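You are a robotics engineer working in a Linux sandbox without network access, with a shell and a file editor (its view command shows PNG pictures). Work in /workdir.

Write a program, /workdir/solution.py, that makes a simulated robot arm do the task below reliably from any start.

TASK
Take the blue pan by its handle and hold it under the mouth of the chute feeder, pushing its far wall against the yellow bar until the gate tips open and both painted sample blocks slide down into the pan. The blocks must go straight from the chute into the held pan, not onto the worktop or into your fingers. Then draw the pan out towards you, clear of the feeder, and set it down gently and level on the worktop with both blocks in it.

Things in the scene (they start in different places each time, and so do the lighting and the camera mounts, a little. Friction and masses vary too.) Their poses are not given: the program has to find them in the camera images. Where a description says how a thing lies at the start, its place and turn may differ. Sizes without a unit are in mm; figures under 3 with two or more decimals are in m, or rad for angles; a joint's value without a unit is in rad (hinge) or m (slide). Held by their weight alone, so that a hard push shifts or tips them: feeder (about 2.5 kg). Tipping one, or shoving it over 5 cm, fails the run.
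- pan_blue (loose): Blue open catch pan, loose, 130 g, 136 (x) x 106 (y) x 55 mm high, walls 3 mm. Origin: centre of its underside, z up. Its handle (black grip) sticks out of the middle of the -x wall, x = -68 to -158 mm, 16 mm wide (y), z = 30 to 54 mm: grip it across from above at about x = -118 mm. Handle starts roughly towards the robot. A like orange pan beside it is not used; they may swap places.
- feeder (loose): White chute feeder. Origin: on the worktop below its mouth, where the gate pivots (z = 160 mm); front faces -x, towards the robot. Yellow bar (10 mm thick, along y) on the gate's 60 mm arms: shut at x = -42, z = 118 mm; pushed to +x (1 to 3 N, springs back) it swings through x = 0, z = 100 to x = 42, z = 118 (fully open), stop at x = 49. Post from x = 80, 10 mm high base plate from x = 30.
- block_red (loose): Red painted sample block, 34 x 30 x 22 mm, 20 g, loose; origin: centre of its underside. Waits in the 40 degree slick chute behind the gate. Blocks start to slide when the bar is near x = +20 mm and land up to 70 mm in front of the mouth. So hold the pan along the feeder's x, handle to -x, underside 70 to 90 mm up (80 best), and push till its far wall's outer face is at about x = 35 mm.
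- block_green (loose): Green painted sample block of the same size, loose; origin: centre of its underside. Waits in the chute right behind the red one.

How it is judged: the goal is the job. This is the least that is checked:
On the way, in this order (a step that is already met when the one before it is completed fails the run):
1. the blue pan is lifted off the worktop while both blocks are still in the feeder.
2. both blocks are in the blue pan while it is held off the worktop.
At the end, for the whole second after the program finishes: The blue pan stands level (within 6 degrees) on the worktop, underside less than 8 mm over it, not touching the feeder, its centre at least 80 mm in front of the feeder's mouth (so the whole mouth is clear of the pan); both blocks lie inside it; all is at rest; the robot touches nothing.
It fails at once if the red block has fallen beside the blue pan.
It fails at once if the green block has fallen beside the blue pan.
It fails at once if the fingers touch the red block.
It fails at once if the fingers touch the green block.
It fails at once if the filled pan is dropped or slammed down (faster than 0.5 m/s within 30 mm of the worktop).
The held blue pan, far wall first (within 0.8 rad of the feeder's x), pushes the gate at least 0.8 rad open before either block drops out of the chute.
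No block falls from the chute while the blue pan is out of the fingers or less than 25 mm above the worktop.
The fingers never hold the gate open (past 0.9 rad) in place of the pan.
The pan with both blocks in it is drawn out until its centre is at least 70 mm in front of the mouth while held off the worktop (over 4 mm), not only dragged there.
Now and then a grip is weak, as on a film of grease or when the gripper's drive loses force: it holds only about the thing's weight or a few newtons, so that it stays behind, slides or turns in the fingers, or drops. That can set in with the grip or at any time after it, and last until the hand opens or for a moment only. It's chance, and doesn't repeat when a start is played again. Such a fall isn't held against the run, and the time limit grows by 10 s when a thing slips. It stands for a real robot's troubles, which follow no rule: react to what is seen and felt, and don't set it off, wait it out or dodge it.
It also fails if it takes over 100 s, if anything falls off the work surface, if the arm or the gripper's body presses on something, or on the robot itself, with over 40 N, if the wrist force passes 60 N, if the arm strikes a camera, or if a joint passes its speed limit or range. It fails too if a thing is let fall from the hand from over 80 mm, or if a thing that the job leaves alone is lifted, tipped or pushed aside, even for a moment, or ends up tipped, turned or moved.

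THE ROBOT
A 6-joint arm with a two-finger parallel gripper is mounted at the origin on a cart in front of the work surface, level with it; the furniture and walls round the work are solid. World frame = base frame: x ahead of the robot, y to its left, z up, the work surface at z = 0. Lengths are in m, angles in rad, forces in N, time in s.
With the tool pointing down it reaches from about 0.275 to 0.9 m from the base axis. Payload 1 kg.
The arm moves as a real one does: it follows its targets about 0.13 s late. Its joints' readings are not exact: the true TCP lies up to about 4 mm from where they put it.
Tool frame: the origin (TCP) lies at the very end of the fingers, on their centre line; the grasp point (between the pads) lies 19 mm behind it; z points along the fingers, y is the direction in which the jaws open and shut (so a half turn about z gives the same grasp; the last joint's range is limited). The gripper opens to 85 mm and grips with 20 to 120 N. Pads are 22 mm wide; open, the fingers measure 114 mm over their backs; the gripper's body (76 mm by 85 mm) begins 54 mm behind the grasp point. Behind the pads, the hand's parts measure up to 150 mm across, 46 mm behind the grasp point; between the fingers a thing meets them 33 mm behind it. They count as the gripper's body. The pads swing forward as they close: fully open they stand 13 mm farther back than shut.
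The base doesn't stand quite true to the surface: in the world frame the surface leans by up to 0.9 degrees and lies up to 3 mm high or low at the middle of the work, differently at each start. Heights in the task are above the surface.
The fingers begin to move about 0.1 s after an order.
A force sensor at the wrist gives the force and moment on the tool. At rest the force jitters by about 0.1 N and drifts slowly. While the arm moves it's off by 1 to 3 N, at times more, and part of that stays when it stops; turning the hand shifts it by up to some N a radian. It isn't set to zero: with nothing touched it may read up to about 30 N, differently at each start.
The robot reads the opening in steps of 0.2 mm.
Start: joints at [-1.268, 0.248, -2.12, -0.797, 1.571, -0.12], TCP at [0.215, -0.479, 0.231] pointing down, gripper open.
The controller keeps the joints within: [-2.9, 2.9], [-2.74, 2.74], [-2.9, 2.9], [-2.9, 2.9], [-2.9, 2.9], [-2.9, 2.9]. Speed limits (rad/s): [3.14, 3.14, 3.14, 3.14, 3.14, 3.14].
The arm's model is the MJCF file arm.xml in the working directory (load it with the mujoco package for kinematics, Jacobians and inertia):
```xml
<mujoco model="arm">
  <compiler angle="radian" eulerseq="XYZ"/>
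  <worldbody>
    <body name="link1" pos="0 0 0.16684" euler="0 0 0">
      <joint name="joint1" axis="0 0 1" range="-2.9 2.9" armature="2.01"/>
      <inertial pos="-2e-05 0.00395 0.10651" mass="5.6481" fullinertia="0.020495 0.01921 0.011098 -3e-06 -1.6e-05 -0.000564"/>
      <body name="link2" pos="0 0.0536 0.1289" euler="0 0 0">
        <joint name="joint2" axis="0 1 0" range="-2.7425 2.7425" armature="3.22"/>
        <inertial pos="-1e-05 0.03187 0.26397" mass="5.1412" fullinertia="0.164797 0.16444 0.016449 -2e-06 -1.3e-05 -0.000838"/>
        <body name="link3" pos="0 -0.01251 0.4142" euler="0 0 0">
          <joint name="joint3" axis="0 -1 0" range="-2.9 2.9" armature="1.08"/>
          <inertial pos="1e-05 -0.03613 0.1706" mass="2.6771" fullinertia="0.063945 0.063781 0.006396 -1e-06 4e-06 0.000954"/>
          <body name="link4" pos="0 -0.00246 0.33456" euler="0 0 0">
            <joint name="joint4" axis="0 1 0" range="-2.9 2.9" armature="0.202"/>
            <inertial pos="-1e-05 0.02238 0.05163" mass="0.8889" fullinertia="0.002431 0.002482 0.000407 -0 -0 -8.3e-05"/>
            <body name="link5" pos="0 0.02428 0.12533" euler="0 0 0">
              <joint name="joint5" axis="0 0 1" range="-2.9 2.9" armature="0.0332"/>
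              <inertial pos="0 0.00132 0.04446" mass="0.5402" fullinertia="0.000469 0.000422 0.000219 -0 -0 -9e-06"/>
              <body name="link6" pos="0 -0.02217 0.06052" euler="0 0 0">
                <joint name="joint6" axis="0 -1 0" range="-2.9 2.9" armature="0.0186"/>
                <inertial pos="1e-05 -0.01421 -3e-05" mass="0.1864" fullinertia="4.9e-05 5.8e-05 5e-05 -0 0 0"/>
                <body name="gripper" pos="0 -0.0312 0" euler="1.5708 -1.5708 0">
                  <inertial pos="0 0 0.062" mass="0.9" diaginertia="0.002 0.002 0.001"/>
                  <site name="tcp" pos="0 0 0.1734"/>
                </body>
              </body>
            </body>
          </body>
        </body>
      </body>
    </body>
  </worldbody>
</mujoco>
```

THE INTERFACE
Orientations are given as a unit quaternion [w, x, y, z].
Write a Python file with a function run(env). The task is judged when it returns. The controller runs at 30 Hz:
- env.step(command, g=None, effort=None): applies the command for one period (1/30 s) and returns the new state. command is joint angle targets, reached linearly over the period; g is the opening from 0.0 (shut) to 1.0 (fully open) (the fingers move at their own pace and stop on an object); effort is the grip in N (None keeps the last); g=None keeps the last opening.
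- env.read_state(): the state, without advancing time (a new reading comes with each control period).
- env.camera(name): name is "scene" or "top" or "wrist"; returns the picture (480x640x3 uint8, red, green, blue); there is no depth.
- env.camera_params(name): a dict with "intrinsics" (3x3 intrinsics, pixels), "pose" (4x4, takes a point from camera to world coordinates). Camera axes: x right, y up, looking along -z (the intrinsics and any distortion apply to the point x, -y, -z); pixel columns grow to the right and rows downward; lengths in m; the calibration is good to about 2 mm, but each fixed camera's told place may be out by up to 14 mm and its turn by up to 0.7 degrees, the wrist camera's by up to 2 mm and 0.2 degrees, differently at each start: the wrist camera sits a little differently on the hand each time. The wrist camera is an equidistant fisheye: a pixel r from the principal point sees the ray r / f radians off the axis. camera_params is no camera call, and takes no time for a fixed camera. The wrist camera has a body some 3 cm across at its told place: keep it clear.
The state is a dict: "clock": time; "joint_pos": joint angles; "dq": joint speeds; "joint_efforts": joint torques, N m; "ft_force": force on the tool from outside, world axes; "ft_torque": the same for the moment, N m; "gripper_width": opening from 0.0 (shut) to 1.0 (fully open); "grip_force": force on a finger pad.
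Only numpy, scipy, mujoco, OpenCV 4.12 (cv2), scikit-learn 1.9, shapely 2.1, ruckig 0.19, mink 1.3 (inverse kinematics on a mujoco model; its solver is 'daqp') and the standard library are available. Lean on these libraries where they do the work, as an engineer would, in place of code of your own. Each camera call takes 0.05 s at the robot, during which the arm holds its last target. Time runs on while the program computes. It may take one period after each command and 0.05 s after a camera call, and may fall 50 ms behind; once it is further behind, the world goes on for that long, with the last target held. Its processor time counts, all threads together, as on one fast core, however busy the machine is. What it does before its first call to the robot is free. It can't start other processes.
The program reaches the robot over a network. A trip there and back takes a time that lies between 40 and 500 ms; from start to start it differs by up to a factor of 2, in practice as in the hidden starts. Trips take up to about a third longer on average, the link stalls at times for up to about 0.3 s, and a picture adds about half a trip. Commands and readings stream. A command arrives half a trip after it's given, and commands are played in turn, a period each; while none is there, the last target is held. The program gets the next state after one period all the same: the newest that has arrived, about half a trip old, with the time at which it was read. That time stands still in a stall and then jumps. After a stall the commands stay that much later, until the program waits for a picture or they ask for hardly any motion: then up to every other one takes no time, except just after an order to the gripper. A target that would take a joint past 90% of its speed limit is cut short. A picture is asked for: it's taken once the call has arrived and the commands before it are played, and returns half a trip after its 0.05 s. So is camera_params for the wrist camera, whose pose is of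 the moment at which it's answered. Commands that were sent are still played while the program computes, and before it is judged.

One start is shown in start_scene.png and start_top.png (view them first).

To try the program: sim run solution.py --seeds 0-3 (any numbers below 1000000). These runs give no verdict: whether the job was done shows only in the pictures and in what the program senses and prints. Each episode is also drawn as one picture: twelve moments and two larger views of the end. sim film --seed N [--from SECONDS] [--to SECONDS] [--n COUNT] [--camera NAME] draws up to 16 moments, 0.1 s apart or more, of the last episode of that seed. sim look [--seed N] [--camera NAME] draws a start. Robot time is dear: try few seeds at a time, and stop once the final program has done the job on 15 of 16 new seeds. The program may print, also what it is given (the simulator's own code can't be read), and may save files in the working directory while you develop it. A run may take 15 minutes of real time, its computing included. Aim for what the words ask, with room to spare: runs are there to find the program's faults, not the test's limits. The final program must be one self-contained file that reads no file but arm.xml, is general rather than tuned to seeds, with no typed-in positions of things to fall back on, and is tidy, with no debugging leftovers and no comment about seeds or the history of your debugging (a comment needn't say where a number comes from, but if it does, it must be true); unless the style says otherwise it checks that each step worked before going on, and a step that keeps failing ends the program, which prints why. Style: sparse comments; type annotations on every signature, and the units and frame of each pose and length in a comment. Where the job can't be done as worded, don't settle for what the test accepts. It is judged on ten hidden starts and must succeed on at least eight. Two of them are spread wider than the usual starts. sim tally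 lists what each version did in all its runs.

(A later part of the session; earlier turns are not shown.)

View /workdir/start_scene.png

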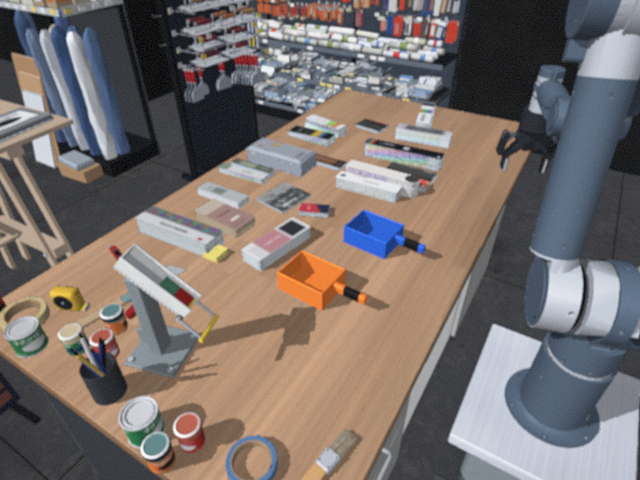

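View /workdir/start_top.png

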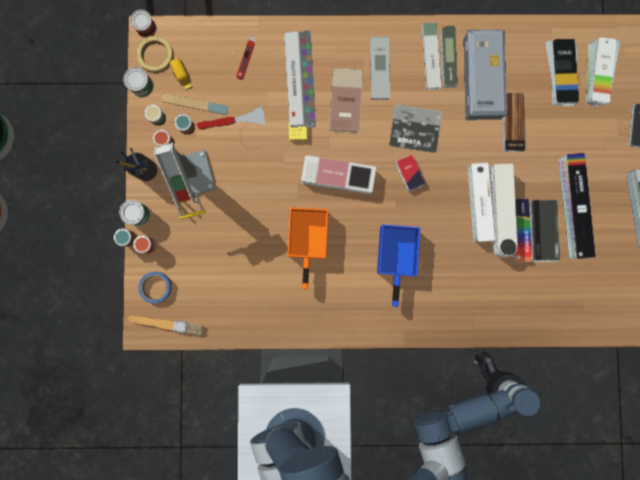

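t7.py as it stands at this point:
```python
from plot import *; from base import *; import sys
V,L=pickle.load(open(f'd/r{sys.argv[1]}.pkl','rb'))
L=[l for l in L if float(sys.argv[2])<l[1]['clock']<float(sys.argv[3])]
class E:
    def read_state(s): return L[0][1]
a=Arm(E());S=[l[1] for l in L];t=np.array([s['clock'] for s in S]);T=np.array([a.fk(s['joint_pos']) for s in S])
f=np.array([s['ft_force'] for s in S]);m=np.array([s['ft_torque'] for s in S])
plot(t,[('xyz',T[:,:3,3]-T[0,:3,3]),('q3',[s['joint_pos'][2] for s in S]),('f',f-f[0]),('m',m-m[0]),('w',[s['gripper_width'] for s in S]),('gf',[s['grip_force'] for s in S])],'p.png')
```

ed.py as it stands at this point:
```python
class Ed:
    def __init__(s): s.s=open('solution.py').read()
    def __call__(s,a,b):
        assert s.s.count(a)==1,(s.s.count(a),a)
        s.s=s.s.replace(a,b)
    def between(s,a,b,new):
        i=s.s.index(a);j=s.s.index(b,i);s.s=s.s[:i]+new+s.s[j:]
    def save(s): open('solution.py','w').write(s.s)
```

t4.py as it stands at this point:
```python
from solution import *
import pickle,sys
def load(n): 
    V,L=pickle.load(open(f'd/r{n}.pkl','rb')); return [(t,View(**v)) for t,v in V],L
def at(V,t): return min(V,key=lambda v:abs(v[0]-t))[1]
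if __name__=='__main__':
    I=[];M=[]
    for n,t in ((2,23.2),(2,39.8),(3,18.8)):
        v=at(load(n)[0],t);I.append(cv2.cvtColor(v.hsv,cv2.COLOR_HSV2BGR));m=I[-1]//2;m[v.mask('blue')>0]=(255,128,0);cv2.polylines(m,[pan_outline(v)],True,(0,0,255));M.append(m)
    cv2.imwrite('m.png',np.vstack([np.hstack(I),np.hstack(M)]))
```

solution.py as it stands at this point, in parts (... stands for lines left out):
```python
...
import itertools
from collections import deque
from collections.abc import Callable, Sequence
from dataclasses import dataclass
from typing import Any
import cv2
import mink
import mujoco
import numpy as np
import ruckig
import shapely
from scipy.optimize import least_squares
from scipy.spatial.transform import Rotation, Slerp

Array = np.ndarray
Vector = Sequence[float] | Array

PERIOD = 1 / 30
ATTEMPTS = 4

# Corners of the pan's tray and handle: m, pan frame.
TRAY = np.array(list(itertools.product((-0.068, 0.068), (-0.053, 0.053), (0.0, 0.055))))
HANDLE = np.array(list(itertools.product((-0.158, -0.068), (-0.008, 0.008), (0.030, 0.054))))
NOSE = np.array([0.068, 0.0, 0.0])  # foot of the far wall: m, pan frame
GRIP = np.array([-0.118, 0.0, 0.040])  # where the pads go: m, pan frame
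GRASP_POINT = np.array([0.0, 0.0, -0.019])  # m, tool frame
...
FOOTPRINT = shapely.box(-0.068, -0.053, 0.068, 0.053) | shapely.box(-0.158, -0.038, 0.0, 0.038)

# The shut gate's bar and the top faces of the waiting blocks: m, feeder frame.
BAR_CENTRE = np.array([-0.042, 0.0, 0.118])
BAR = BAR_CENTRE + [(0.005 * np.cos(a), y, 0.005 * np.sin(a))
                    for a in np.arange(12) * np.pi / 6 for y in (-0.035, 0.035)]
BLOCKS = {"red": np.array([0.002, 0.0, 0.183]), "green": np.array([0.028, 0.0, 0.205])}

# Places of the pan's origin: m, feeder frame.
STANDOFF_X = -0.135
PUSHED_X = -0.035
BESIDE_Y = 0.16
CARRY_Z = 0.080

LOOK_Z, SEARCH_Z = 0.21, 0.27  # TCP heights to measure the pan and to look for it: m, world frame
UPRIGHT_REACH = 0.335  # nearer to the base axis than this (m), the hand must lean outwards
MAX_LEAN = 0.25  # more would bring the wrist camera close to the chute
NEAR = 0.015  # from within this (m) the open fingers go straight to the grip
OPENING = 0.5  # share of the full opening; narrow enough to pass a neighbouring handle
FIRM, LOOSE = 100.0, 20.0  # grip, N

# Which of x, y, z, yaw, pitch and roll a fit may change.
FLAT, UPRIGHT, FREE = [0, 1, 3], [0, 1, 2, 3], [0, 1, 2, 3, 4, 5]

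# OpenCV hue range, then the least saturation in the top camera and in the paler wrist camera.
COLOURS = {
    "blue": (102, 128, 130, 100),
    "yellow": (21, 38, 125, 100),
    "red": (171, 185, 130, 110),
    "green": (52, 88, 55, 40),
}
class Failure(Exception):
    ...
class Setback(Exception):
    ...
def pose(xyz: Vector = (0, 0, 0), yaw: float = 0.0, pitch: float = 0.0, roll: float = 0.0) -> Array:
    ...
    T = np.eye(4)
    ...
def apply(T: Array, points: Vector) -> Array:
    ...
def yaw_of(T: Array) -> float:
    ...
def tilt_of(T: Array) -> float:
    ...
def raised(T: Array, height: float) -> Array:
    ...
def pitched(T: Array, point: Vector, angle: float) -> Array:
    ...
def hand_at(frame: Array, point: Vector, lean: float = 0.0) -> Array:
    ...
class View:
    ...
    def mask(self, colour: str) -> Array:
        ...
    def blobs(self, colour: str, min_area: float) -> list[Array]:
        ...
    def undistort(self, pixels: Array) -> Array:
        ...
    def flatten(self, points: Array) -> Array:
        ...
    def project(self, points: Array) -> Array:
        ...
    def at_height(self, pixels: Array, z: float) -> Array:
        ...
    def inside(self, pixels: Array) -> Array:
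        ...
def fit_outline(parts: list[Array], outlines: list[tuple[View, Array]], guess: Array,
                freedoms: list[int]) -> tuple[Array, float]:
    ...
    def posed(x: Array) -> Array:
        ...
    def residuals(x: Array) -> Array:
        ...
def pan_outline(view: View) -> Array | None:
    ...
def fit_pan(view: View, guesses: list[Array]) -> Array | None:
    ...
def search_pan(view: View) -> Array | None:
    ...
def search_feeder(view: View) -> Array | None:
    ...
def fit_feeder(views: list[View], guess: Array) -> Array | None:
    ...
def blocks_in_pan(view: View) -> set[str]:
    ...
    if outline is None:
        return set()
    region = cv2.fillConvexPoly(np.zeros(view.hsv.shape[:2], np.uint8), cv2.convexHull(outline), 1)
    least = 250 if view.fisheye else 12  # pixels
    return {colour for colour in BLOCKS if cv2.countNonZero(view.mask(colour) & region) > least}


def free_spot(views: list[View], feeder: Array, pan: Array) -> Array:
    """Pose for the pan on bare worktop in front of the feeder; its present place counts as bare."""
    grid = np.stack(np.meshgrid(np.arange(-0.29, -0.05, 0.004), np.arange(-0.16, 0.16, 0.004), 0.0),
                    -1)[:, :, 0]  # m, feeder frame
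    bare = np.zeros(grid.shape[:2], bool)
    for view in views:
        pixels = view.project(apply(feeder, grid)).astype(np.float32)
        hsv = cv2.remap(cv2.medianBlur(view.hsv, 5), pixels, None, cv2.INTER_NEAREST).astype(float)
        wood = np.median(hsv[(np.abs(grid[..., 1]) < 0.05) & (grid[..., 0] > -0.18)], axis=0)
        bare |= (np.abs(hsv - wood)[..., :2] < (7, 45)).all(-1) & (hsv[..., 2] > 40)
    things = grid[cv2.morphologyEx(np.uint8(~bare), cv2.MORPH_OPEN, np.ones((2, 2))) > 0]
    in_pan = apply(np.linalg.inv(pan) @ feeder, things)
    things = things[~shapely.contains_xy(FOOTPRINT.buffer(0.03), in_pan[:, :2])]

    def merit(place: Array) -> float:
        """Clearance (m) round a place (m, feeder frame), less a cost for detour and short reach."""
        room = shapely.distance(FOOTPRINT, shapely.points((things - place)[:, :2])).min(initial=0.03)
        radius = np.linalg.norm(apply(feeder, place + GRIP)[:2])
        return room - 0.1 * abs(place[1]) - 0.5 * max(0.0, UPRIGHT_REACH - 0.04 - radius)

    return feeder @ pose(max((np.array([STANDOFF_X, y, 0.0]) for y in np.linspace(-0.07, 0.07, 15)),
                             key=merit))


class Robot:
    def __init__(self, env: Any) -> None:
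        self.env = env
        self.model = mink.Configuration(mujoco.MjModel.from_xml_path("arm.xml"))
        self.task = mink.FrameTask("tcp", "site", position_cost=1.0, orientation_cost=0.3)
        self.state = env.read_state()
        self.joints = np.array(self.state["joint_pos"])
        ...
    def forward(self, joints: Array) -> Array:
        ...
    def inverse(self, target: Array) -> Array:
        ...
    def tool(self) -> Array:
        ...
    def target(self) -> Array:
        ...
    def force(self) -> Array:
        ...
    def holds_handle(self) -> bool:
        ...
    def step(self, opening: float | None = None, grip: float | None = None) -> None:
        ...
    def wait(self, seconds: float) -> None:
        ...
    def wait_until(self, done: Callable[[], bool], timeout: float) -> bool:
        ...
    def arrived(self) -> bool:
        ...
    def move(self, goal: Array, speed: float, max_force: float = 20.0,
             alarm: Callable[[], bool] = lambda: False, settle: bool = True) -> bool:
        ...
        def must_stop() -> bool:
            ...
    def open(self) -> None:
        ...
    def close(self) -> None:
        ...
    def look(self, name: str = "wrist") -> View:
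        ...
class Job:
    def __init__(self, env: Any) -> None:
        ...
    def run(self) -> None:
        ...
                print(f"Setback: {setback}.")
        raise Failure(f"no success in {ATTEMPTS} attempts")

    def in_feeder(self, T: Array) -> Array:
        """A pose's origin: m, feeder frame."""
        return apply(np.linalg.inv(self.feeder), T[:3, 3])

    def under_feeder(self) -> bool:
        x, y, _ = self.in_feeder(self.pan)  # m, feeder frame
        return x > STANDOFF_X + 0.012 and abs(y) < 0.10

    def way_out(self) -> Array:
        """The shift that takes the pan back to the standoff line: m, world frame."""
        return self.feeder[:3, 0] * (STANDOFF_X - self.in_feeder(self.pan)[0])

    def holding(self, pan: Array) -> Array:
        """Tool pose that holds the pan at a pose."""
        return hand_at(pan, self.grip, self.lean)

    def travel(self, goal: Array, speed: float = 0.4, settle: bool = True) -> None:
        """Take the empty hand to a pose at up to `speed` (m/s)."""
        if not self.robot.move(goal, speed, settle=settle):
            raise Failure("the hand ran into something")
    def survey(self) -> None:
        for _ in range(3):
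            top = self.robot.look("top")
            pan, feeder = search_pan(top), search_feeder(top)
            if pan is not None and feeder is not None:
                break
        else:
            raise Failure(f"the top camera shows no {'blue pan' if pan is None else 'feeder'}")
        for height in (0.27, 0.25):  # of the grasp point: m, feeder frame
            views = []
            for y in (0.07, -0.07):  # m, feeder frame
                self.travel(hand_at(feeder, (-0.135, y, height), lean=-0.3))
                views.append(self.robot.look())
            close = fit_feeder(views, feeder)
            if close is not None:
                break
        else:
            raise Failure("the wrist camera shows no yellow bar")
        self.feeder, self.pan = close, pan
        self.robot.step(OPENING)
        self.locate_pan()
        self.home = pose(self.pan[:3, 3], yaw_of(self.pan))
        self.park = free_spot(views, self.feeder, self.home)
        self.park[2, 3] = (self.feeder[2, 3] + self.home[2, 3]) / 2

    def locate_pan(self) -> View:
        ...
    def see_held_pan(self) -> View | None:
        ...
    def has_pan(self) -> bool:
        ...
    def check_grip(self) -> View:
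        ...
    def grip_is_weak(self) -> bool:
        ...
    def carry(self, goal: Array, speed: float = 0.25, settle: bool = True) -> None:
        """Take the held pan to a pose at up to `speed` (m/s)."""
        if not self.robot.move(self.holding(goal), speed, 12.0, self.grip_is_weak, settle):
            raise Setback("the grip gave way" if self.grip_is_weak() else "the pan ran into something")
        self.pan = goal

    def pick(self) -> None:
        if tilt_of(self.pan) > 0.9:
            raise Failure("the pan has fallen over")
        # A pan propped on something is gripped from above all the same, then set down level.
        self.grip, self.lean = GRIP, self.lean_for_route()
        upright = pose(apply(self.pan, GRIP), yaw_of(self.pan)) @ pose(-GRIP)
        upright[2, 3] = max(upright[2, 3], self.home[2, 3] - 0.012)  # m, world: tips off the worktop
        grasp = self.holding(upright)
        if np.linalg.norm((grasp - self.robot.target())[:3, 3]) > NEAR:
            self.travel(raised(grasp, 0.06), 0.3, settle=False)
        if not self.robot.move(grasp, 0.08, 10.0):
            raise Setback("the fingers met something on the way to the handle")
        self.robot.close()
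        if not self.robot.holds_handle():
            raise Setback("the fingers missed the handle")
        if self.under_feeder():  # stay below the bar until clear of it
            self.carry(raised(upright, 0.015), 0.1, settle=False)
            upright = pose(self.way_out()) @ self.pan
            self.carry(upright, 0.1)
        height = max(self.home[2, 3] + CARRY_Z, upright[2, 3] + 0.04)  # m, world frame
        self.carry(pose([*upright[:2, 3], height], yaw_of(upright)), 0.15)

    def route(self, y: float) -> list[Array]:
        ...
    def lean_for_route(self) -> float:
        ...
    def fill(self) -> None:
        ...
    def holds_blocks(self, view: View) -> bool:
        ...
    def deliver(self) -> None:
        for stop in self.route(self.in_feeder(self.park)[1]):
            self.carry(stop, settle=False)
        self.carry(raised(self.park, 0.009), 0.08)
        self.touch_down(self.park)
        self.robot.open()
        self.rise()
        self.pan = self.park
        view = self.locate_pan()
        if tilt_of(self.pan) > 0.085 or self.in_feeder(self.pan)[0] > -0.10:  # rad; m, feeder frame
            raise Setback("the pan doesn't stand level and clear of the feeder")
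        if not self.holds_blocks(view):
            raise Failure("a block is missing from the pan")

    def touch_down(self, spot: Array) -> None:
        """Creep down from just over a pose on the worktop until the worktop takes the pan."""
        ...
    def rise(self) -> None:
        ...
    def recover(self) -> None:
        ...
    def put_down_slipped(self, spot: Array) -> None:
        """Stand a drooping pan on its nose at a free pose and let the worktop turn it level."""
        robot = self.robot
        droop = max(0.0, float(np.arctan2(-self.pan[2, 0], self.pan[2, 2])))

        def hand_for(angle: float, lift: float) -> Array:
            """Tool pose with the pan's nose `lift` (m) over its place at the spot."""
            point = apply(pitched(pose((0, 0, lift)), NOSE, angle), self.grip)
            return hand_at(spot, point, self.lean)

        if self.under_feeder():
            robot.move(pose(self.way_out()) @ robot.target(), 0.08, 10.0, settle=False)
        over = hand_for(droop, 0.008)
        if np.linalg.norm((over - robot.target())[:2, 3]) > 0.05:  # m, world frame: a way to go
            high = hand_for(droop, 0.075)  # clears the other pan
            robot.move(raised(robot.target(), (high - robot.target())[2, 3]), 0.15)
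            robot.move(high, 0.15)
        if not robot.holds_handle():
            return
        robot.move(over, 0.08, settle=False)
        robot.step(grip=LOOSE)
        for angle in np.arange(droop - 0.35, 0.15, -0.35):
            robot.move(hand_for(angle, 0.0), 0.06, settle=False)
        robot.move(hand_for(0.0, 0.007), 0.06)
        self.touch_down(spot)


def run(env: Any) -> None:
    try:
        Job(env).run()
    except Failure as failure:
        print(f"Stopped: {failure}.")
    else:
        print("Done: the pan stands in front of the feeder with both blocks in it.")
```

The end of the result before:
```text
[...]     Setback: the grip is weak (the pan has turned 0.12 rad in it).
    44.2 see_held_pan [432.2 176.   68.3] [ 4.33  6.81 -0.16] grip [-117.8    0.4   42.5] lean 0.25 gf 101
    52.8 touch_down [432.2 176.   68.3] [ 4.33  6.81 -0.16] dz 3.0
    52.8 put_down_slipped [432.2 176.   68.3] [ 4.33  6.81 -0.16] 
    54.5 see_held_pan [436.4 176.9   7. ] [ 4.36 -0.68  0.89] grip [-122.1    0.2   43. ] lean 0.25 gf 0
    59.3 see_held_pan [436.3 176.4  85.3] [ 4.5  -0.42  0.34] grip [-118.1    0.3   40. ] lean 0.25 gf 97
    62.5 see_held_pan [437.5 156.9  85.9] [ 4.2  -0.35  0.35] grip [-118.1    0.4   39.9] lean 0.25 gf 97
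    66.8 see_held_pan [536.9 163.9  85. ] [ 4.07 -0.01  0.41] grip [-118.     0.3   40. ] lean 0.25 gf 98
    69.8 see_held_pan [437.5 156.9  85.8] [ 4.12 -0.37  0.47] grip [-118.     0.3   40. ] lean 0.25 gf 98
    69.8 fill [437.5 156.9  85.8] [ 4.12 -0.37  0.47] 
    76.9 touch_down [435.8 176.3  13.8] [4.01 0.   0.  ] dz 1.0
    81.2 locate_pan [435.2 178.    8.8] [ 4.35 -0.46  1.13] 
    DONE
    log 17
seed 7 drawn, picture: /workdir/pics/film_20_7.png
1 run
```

```bash
cd /workdir; sim film --seed 8 --from 18.5 --to 27 --n 12 --camera top; python t7.py 15 17 36
```

View /workdir/pics/film_19_8.png

View /workdir/p.png

```text
picture: /workdir/pics/part_1_8.png
```

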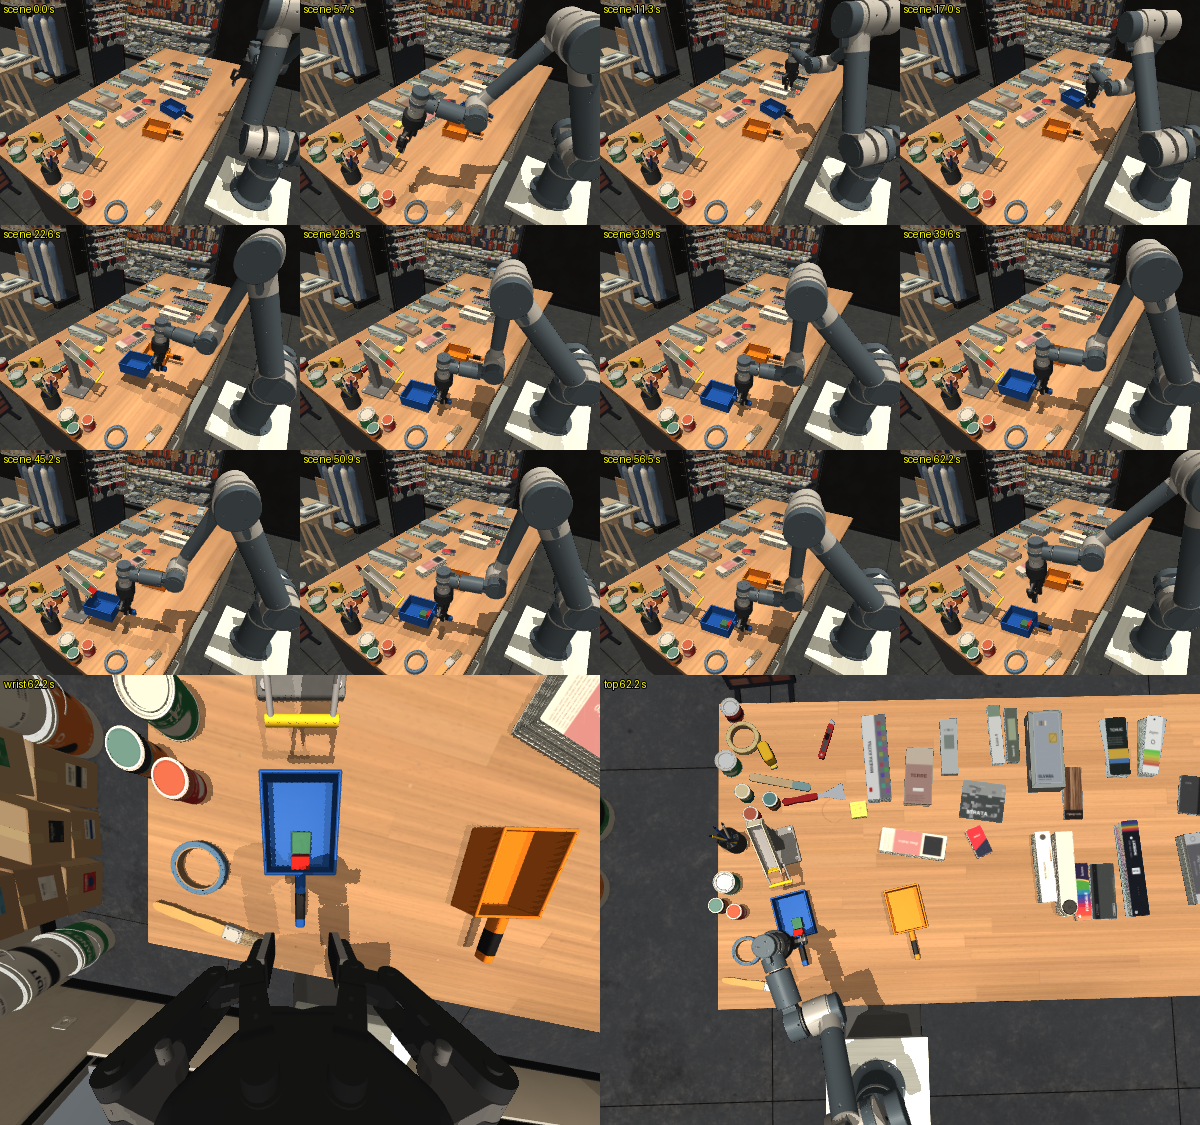

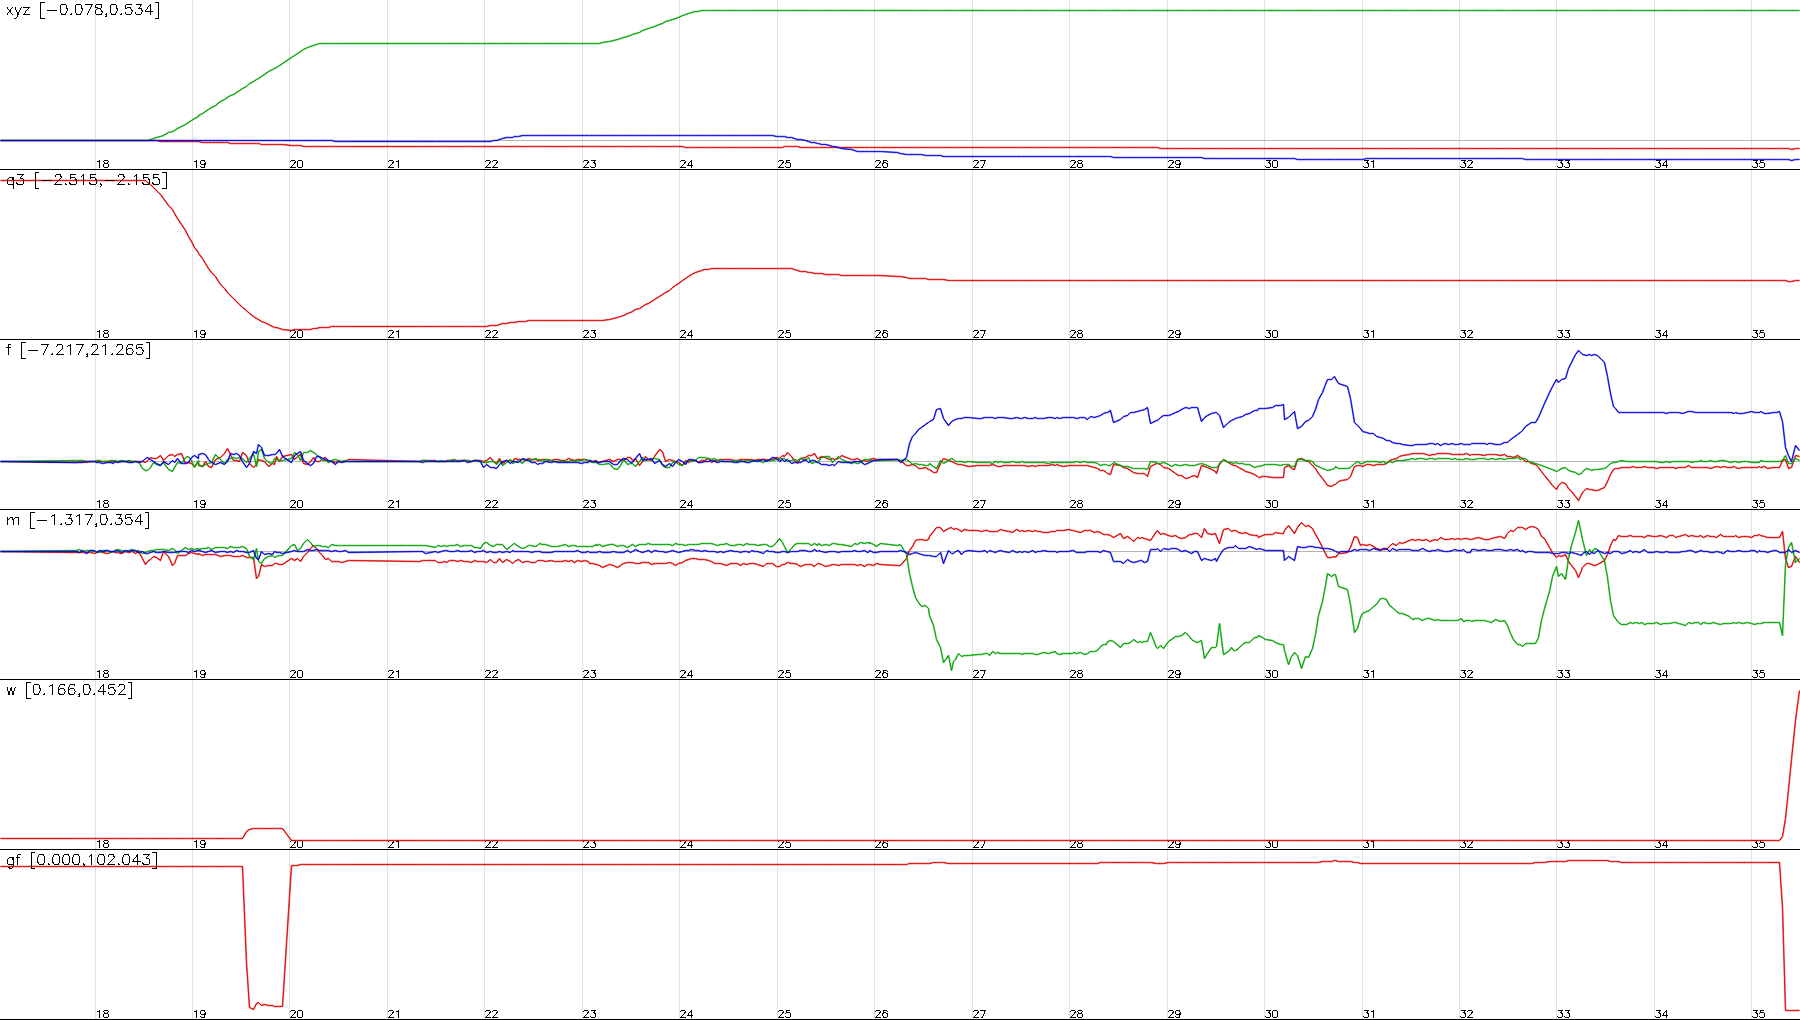

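```bash
cd /workdir; python - <<'E'
from ed import Ed
r=Ed()
r("        robot.step(grip=LOOSE)\n","")
r("FIRM, LOOSE = 100.0, 20.0  # grip, N","GRIP_FORCE = 100.0  # N")
r.s=r.s.replace("FIRM","GRIP_FORCE")
r("ATTEMPTS = 4","ATTEMPTS = 6")
r('''"the grip gave way" if self.grip_is_weak() else "the pan ran into something"''','''"the grip gave way or the pan ran into something"''')
r('''            raise Failure("a block is missing from the pan")
''','''            raise Failure("a block is missing from the pan")
        print(f"Done: the pan holds both blocks, {-1000 * self.in_feeder(self.pan)[0]:.0f} mm in front"
              f" of the mouth and {np.degrees(tilt_of(self.pan)):.1f} degrees off level.")
''')
r('''    else:
        print("Done: the pan stands in front of the feeder with both blocks in it.")
''','')
r.save()
E
awk 'length>105{print FILENAME":"FNR": "length}' solution.py; sim run solution.py --seeds 100-107
```

```text
solution.py:417: 108
seed 100: ran (43.56 s, 0.19 s of it while the program computed)
  peaks (forces smoothed over 0.04 s; joint_speed as a share of its limit): {'wrist_N': 16.27, 'joint_speed': 0.38}
  printed:
    Done: the pan holds both blocks, 134 mm in front of the mouth and 1.4 degrees off level.
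seed 101: ran (40.6 s)
  peaks (forces smoothed over 0.04 s; joint_speed as a share of its limit): {'wrist_N': 12.01, 'joint_speed': 0.33}
  printed:
    Done: the pan holds both blocks, 134 mm in front of the mouth and 1.2 degrees off level.
seed 102: ran (41.37 s)
  peaks (forces smoothed over 0.04 s; joint_speed as a share of its limit): {'wrist_N': 14.79, 'joint_speed': 0.46}
  printed:
    Done: the pan holds both blocks, 134 mm in front of the mouth and 1.0 degrees off level.
seed 103: ran (36.0 s)
  peaks (forces smoothed over 0.04 s; joint_speed as a share of its limit): {'wrist_N': 12.08, 'joint_speed': 0.46}
  printed:
    Done: the pan holds both blocks, 134 mm in front of the mouth and 0.6 degrees off level.
seed 104: ran (47.81 s)
  peaks (forces smoothed over 0.04 s; joint_speed as a share of its limit): {'wrist_N': 10.65, 'joint_speed': 0.38}
  printed:
    Setback: the grip gave way or the pan ran into something.
    Done: the pan holds both blocks, 134 mm in front of the mouth and 0.6 degrees off level.
seed 105: ran (41.54 s)
  peaks (forces smoothed over 0.04 s; joint_speed as a share of its limit): {'wrist_N': 15.21, 'joint_speed': 0.36}
  printed:
    Done: the pan holds both blocks, 134 mm in front of the mouth and 0.3 degrees off level.
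seed 106: ran (38.99 s, 0.42 s of it while the program computed)
  peaks (forces smoothed over 0.04 s; joint_speed as a share of its limit): {'wrist_N': 12.11, 'joint_speed': 0.39}
  printed:
    Done: the pan holds both blocks, 133 mm in front of the mouth and 2.0 degrees off level.
seed 107: ran (60.85 s)
  peaks (forces smoothed over 0.04 s; joint_speed as a share of its limit): {'wrist_N': 12.87, 'joint_speed': 0.32}
  printed:
    Setback: the grip is weak (the pan has turned 0.08 rad in it).
    Done: the pan holds both blocks, 134 mm in front of the mouth and 0.5 degrees off level.
seed 100 drawn, picture: /workdir/pics/film_29_100.png
seed 101 drawn, picture: /workdir/pics/film_29_101.png
seed 102 drawn, picture: /workdir/pics/film_29_102.png
seed 103 drawn, picture: /workdir/pics/film_29_103.png
seed 104 drawn, picture: /workdir/pics/film_29_104.png
seed 105 drawn, picture: /workdir/pics/film_29_105.png
seed 106 drawn, picture: /workdir/pics/film_29_106.png
seed 107 drawn, picture: /workdir/pics/film_29_107.png
8 run
```

```bash
cd /workdir; cat > mont.py <<'E'
import cv2,numpy as np,sys
T=[]
for f in sys.argv[1:]:
    im=cv2.imread(f);a=im[:225,:300];b=im[450:675,900:1200]
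    c=lambda x:cv2.resize(x[70:215,10:230],(341,225),interpolation=cv2.INTER_CUBIC)
    T.append(np.hstack([c(a),c(b),cv2.resize(im[675:,:600],(300,225),interpolation=cv2.INTER_AREA)]))
cv2.imwrite('m.png',np.vstack([np.hstack(T[i:i+2]) for i in range(0,len(T),2)]))
E
python mont.py pics/film_29_10?.png; sim film --seed 102 --from 22.5 --to 25.5 --n 16 --camera wrist
```

View /workdir/m.png

View /workdir/pics/film_29_107.png

```text
picture: /workdir/pics/part_2_102.png
```

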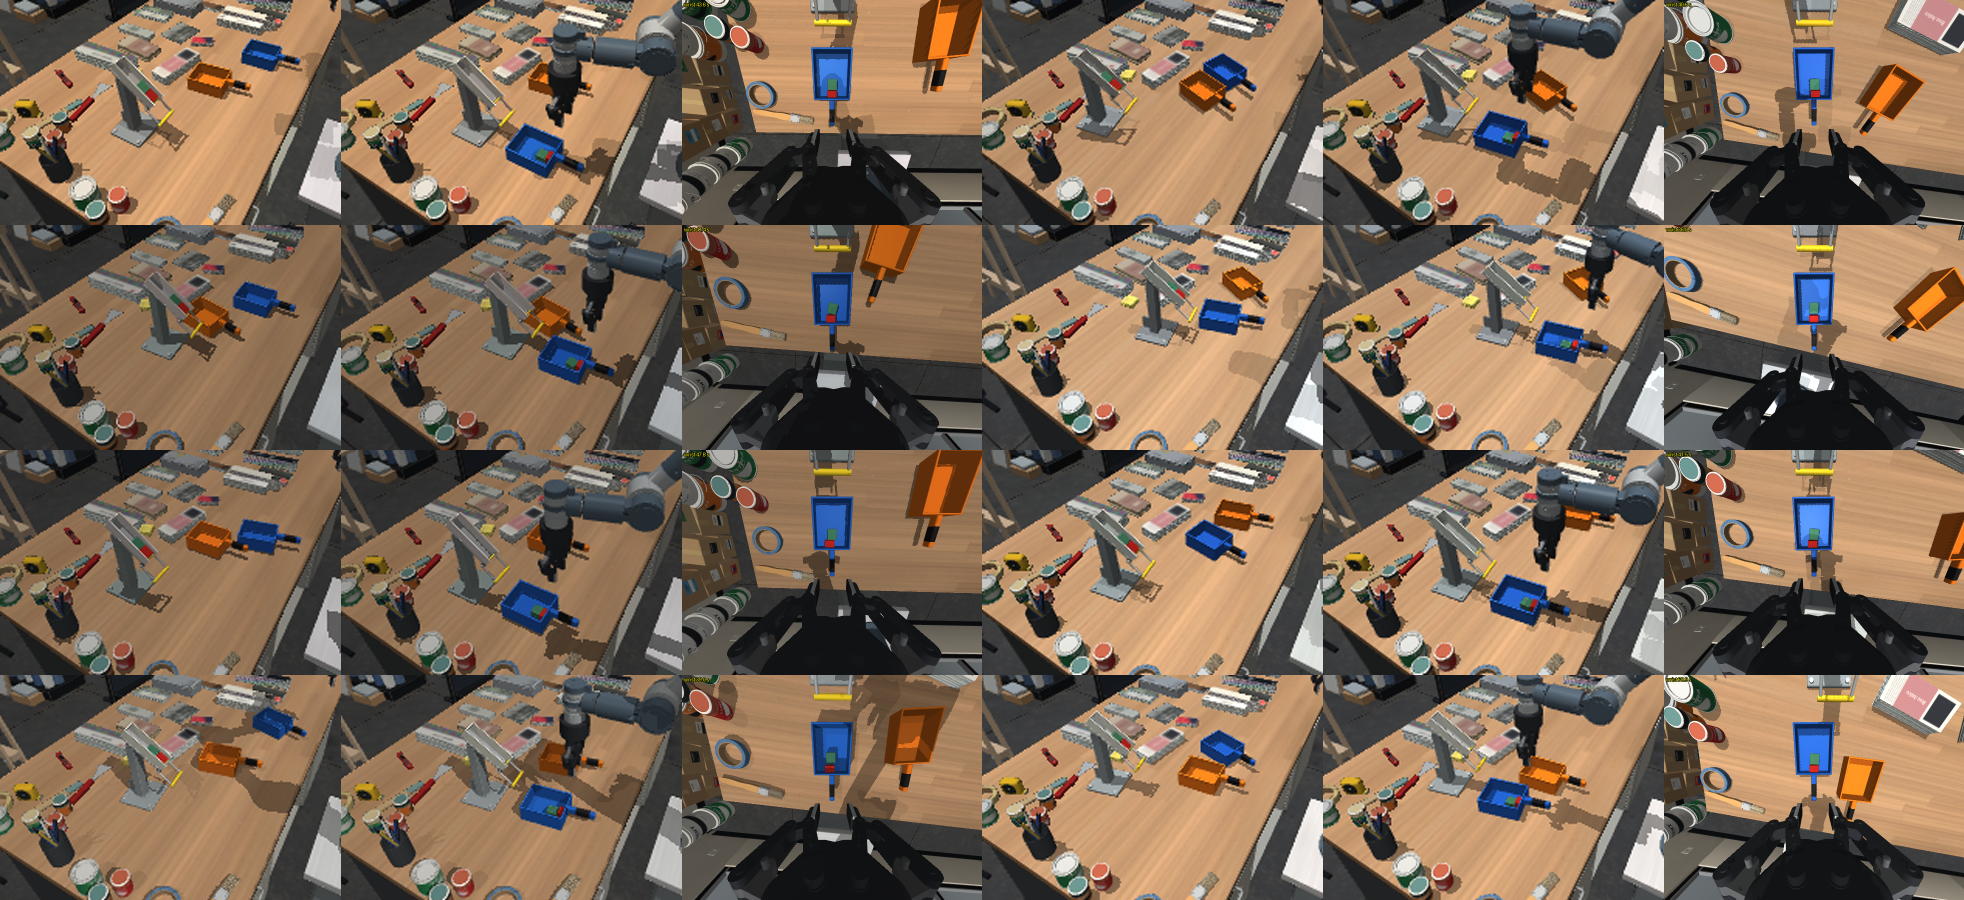

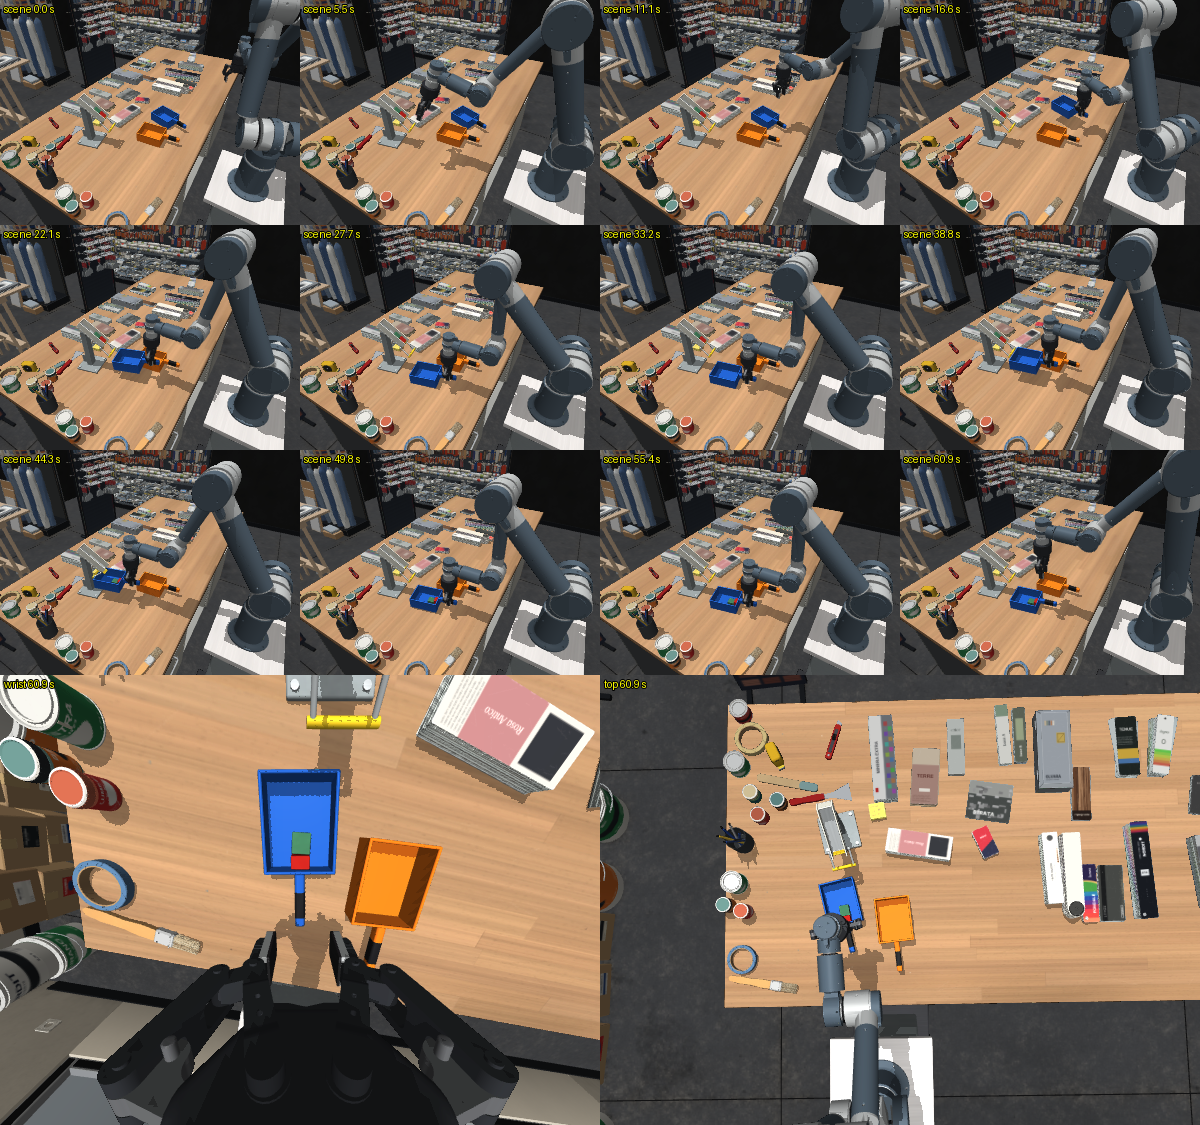

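```bash
cd /workdir; for s in $(seq 200 259); do sim look --seed $s --camera top | sed "s/picture: /$s /"; done > looks.txt; cat > t9.py <<'E'
from solution import *
import solution,pickle
p=pickle.load(open('d/p0.pkl','rb'))['top'][0]
rows=[]
for l in open('looks.txt'):
    s,f=l.split();v=View(cv2.cvtColor(cv2.imread(f),cv2.COLOR_BGR2HSV),p['intrinsics'],p['pose'],False)
    P,F=search_pan(v),search_feeder(v)
    if P is None or F is None: print(s,'MISS',P is None,F is None,f);continue
    b=COLOURS['blue'];COLOURS['blue']=(5,24,175,175);O=search_pan(v);COLOURS['blue']=b
    if O is None: print(s,'no orange');continue
    R=np.linalg.inv(F)@O;fp=shapely.transform(shapely.box(-.068,-.053,.068,.053)|shapely.box(-.158,-.008,0,.008),lambda x:x@R[:2,:2].T+R[:2,3])
    room=lambda y:shapely.transform(FOOTPRINT,lambda x:x+[STANDOFF_X,y]).distance(fp)
    rows.append((int(s),*F[:2,3],yaw_of(F),*P[:2,3],yaw_of(P),room(0),room(.07)))
r=np.array(rows);np.set_printoptions(precision=3,suppress=True);print(len(r),r.min(0),r.max(0),sep='\n');print(r[np.argsort(r[:,7])[:6]])
E
python t9.py
```

```text
60
[200.      0.563   0.086   0.002   0.433  -0.401  -0.369   0.      0.   ]
[259.      0.76    0.306   0.306   0.644   0.077   0.326   0.497   0.567]
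[[241.      0.613   0.096   0.132   0.528  -0.144   0.203   0.      0.   ]
 [221.      0.65    0.156   0.223   0.556  -0.152  -0.173   0.006   0.076]
 [226.      0.687   0.095   0.229   0.596  -0.391  -0.199   0.035   0.104]
 [227.      0.628   0.109   0.123   0.447  -0.368  -0.11    0.044   0.114]
 [235.      0.685   0.113   0.002   0.485  -0.386  -0.24    0.048   0.117]
 [219.      0.714   0.147   0.295   0.604  -0.383   0.244   0.054   0.124]]
```

```bash
cd /workdir; python - <<'E'
import cv2,numpy as np
d=dict(l.split() for l in open('looks.txt'))
cv2.imwrite('m.png',np.hstack([cv2.imread(d[s]) for s in ('241','221')]))
E
```

View /workdir/m.png

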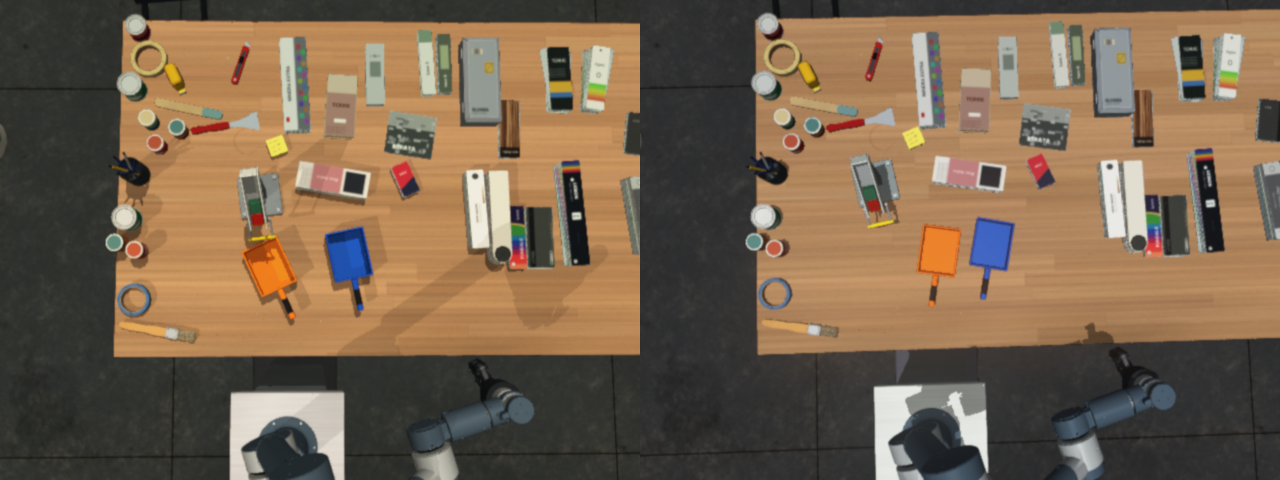

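```bash
cd /workdir; python - <<'E'
from ed import Ed
r=Ed()
r.between("def free_spot","class Robot",'''def free_spot(top: View, feeder: Array, pan: Array) -> Array:
    """Place (m, feeder frame) for the pan on bare worktop; where it stands now counts as bare."""
    xs, ys = np.arange(-0.27, -0.055, 0.004), np.arange(-0.30, 0.30, 0.004)
    grid = np.stack(np.meshgrid(xs, ys, 0.0), -1)[:, :, 0]  # m, feeder frame
    pixels = top.project(apply(feeder, grid)).astype(np.float32)
    hsv = cv2.remap(top.hsv, pixels, None, cv2.INTER_NEAREST)
    bare = (np.abs(hsv - np.median(hsv, axis=(0, 1)))[..., :2] < (7, 45)).all(-1)
    things = grid[cv2.morphologyEx(np.uint8(~bare), cv2.MORPH_OPEN, np.ones((2, 2))) > 0]
    in_pan = apply(np.linalg.inv(pan) @ feeder, things)
    things = things[~shapely.contains_xy(FOOTPRINT.buffer(0.025), in_pan[:, :2])]

    def cost(place: Array) -> float:
        """Crowding within 0.03 m of a place (m, feeder frame), plus detour and cramped reach."""
        gaps = shapely.distance(FOOTPRINT, shapely.points((things - place)[:, :2]))
        radius = np.linalg.norm(apply(feeder, place + GRIP)[:2])  # m, from the base axis
        crowding = np.sum(np.clip(1 - gaps / 0.03, 0, 1) ** 2)
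        return crowding + 50 * abs(place[1]) + 2000 * max(0.0, UPRIGHT_REACH - 0.04 - radius)

    return min((np.array([STANDOFF_X, y, 0.0]) for y in np.linspace(-0.21, 0.21, 43)), key=cost)


''')
r('''        self.park = free_spot(views, self.feeder, self.home)
''','''        # The top camera's error is taken out by matching the bar as both cameras see it.
        error = pose(apply(feeder, BAR_CENTRE) - apply(close, BAR_CENTRE))
        self.park = close @ pose(free_spot(top, error @ close, error @ self.home))
''')
r.between("    def under_feeder","    def holding",'''    def way_out(self) -> Array:
        """The shift that takes the pan out from under the feeder, if it is there: m, world frame."""
        tray = shapely.multipoints(apply(np.linalg.inv(self.feeder) @ self.pan, TRAY)[:, :2])
        under = tray.convex_hull & OVERHANG
        return self.feeder[:3, 0] * (0.0 if under.is_empty else OVERHANG.bounds[0] - under.bounds[2])

''')
r.s=r.s.replace("self.under_feeder()","self.way_out().any()")
r('''
# Places of the pan''','''# What the bar and the chute overhang, with a margin: m, feeder frame.
OVERHANG = shapely.box(-0.062, -0.05, 0.15, 0.05)

# Places of the pan''')
r('''        upright[2, 3] = max(upright[2, 3], self.home[2, 3] - 0.012)  # m, world: tips off the worktop
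''','''        upright[2, 3] = max(upright[2, 3], self.home[2, 3] - 0.012)  # m, world: spares the tips
''')
r.save()
E
awk 'length>105{print FILENAME":"FNR": "$0}' solution.py
cat > t10.py <<'E'
from solution import *
import pickle,time
p=pickle.load(open('d/p0.pkl','rb'))['top'][0]
out=[];blue=[]
for l in open('looks.txt'):
    s,f=l.split();im=cv2.imread(f);v=View(cv2.cvtColor(im,cv2.COLOR_BGR2HSV),p['intrinsics'],p['pose'],False)
    P,F=search_pan(v),search_feeder(v);t=time.time();pl=free_spot(v,F,P);t=time.time()-t
    c=np.array(FOOTPRINT.exterior.coords);px=v.project(apply(F@pose(pl),np.c_[c,0*c[:,0]]));cv2.polylines(im,[px.astype(np.int32)],True,(0,255,0))
    im=cv2.resize(im[140:370,100:400],None,fx=1.3,fy=1.3);cv2.putText(im,f'{s} {pl[1]:.2f}',(5,20),0,.6,(255,255,255),2);out.append((abs(pl[1]),im))
    blue.append((np.linalg.norm(apply(np.linalg.inv(F),P[:3,3])-(-.08,0,0)).round(3),s))
print(np.round([o[0] for o in out],2),t,sorted(blue)[:4])
I=[o[1] for o in sorted(out,key=lambda o:-o[0])[:15]]
cv2.imwrite('m.png',np.vstack([np.hstack(I[i:i+5]) for i in (0,5,10)]))
from t4 import load
for n in range(13):
    v=load(n)[0][2][1];h=v.hsv;m=(h[...,1]>130)&(h[...,0]>6)&(h[...,0]<23)&(h[...,2]>50);m[:,:430]=0
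    if m.sum()>500: print(n,np.percentile(h[...,0][m],[50,99]),end='; ')
E
python t10.py
```

View /workdir/m.png

```text
solution.py:416:         return View(hsv, params["intrinsics"], self.tool() @ self.mount if wrist else params["pose"], wrist)
[0.   0.   0.   0.   0.   0.   0.   0.   0.   0.   0.   0.   0.   0.
 0.   0.   0.   0.   0.   0.   0.   0.02 0.   0.   0.   0.   0.   0.
 0.   0.   0.   0.   0.   0.   0.   0.   0.   0.   0.   0.   0.   0.14
 0.   0.   0.   0.   0.   0.   0.   0.   0.   0.   0.   0.   0.   0.
 0.   0.   0.   0.  ] 0.01715230941772461 [(np.float64(0.073), '208'), (np.float64(0.15), '211'), (np.float64(0.159), '206'), (np.float64(0.169), '253')]
0 [11. 13.]; 1 [11. 12.]; 2 [10. 12.]; 3 [12. 15.]; 4 [13. 16.]; 5 [12. 17.]; 6 [12. 18.]; 7 [12. 14.]; 8 [12. 15.]; 9 [11. 12.]; 10 [11. 12.]; 11 [12. 14.]; 12 [11. 12.];
```

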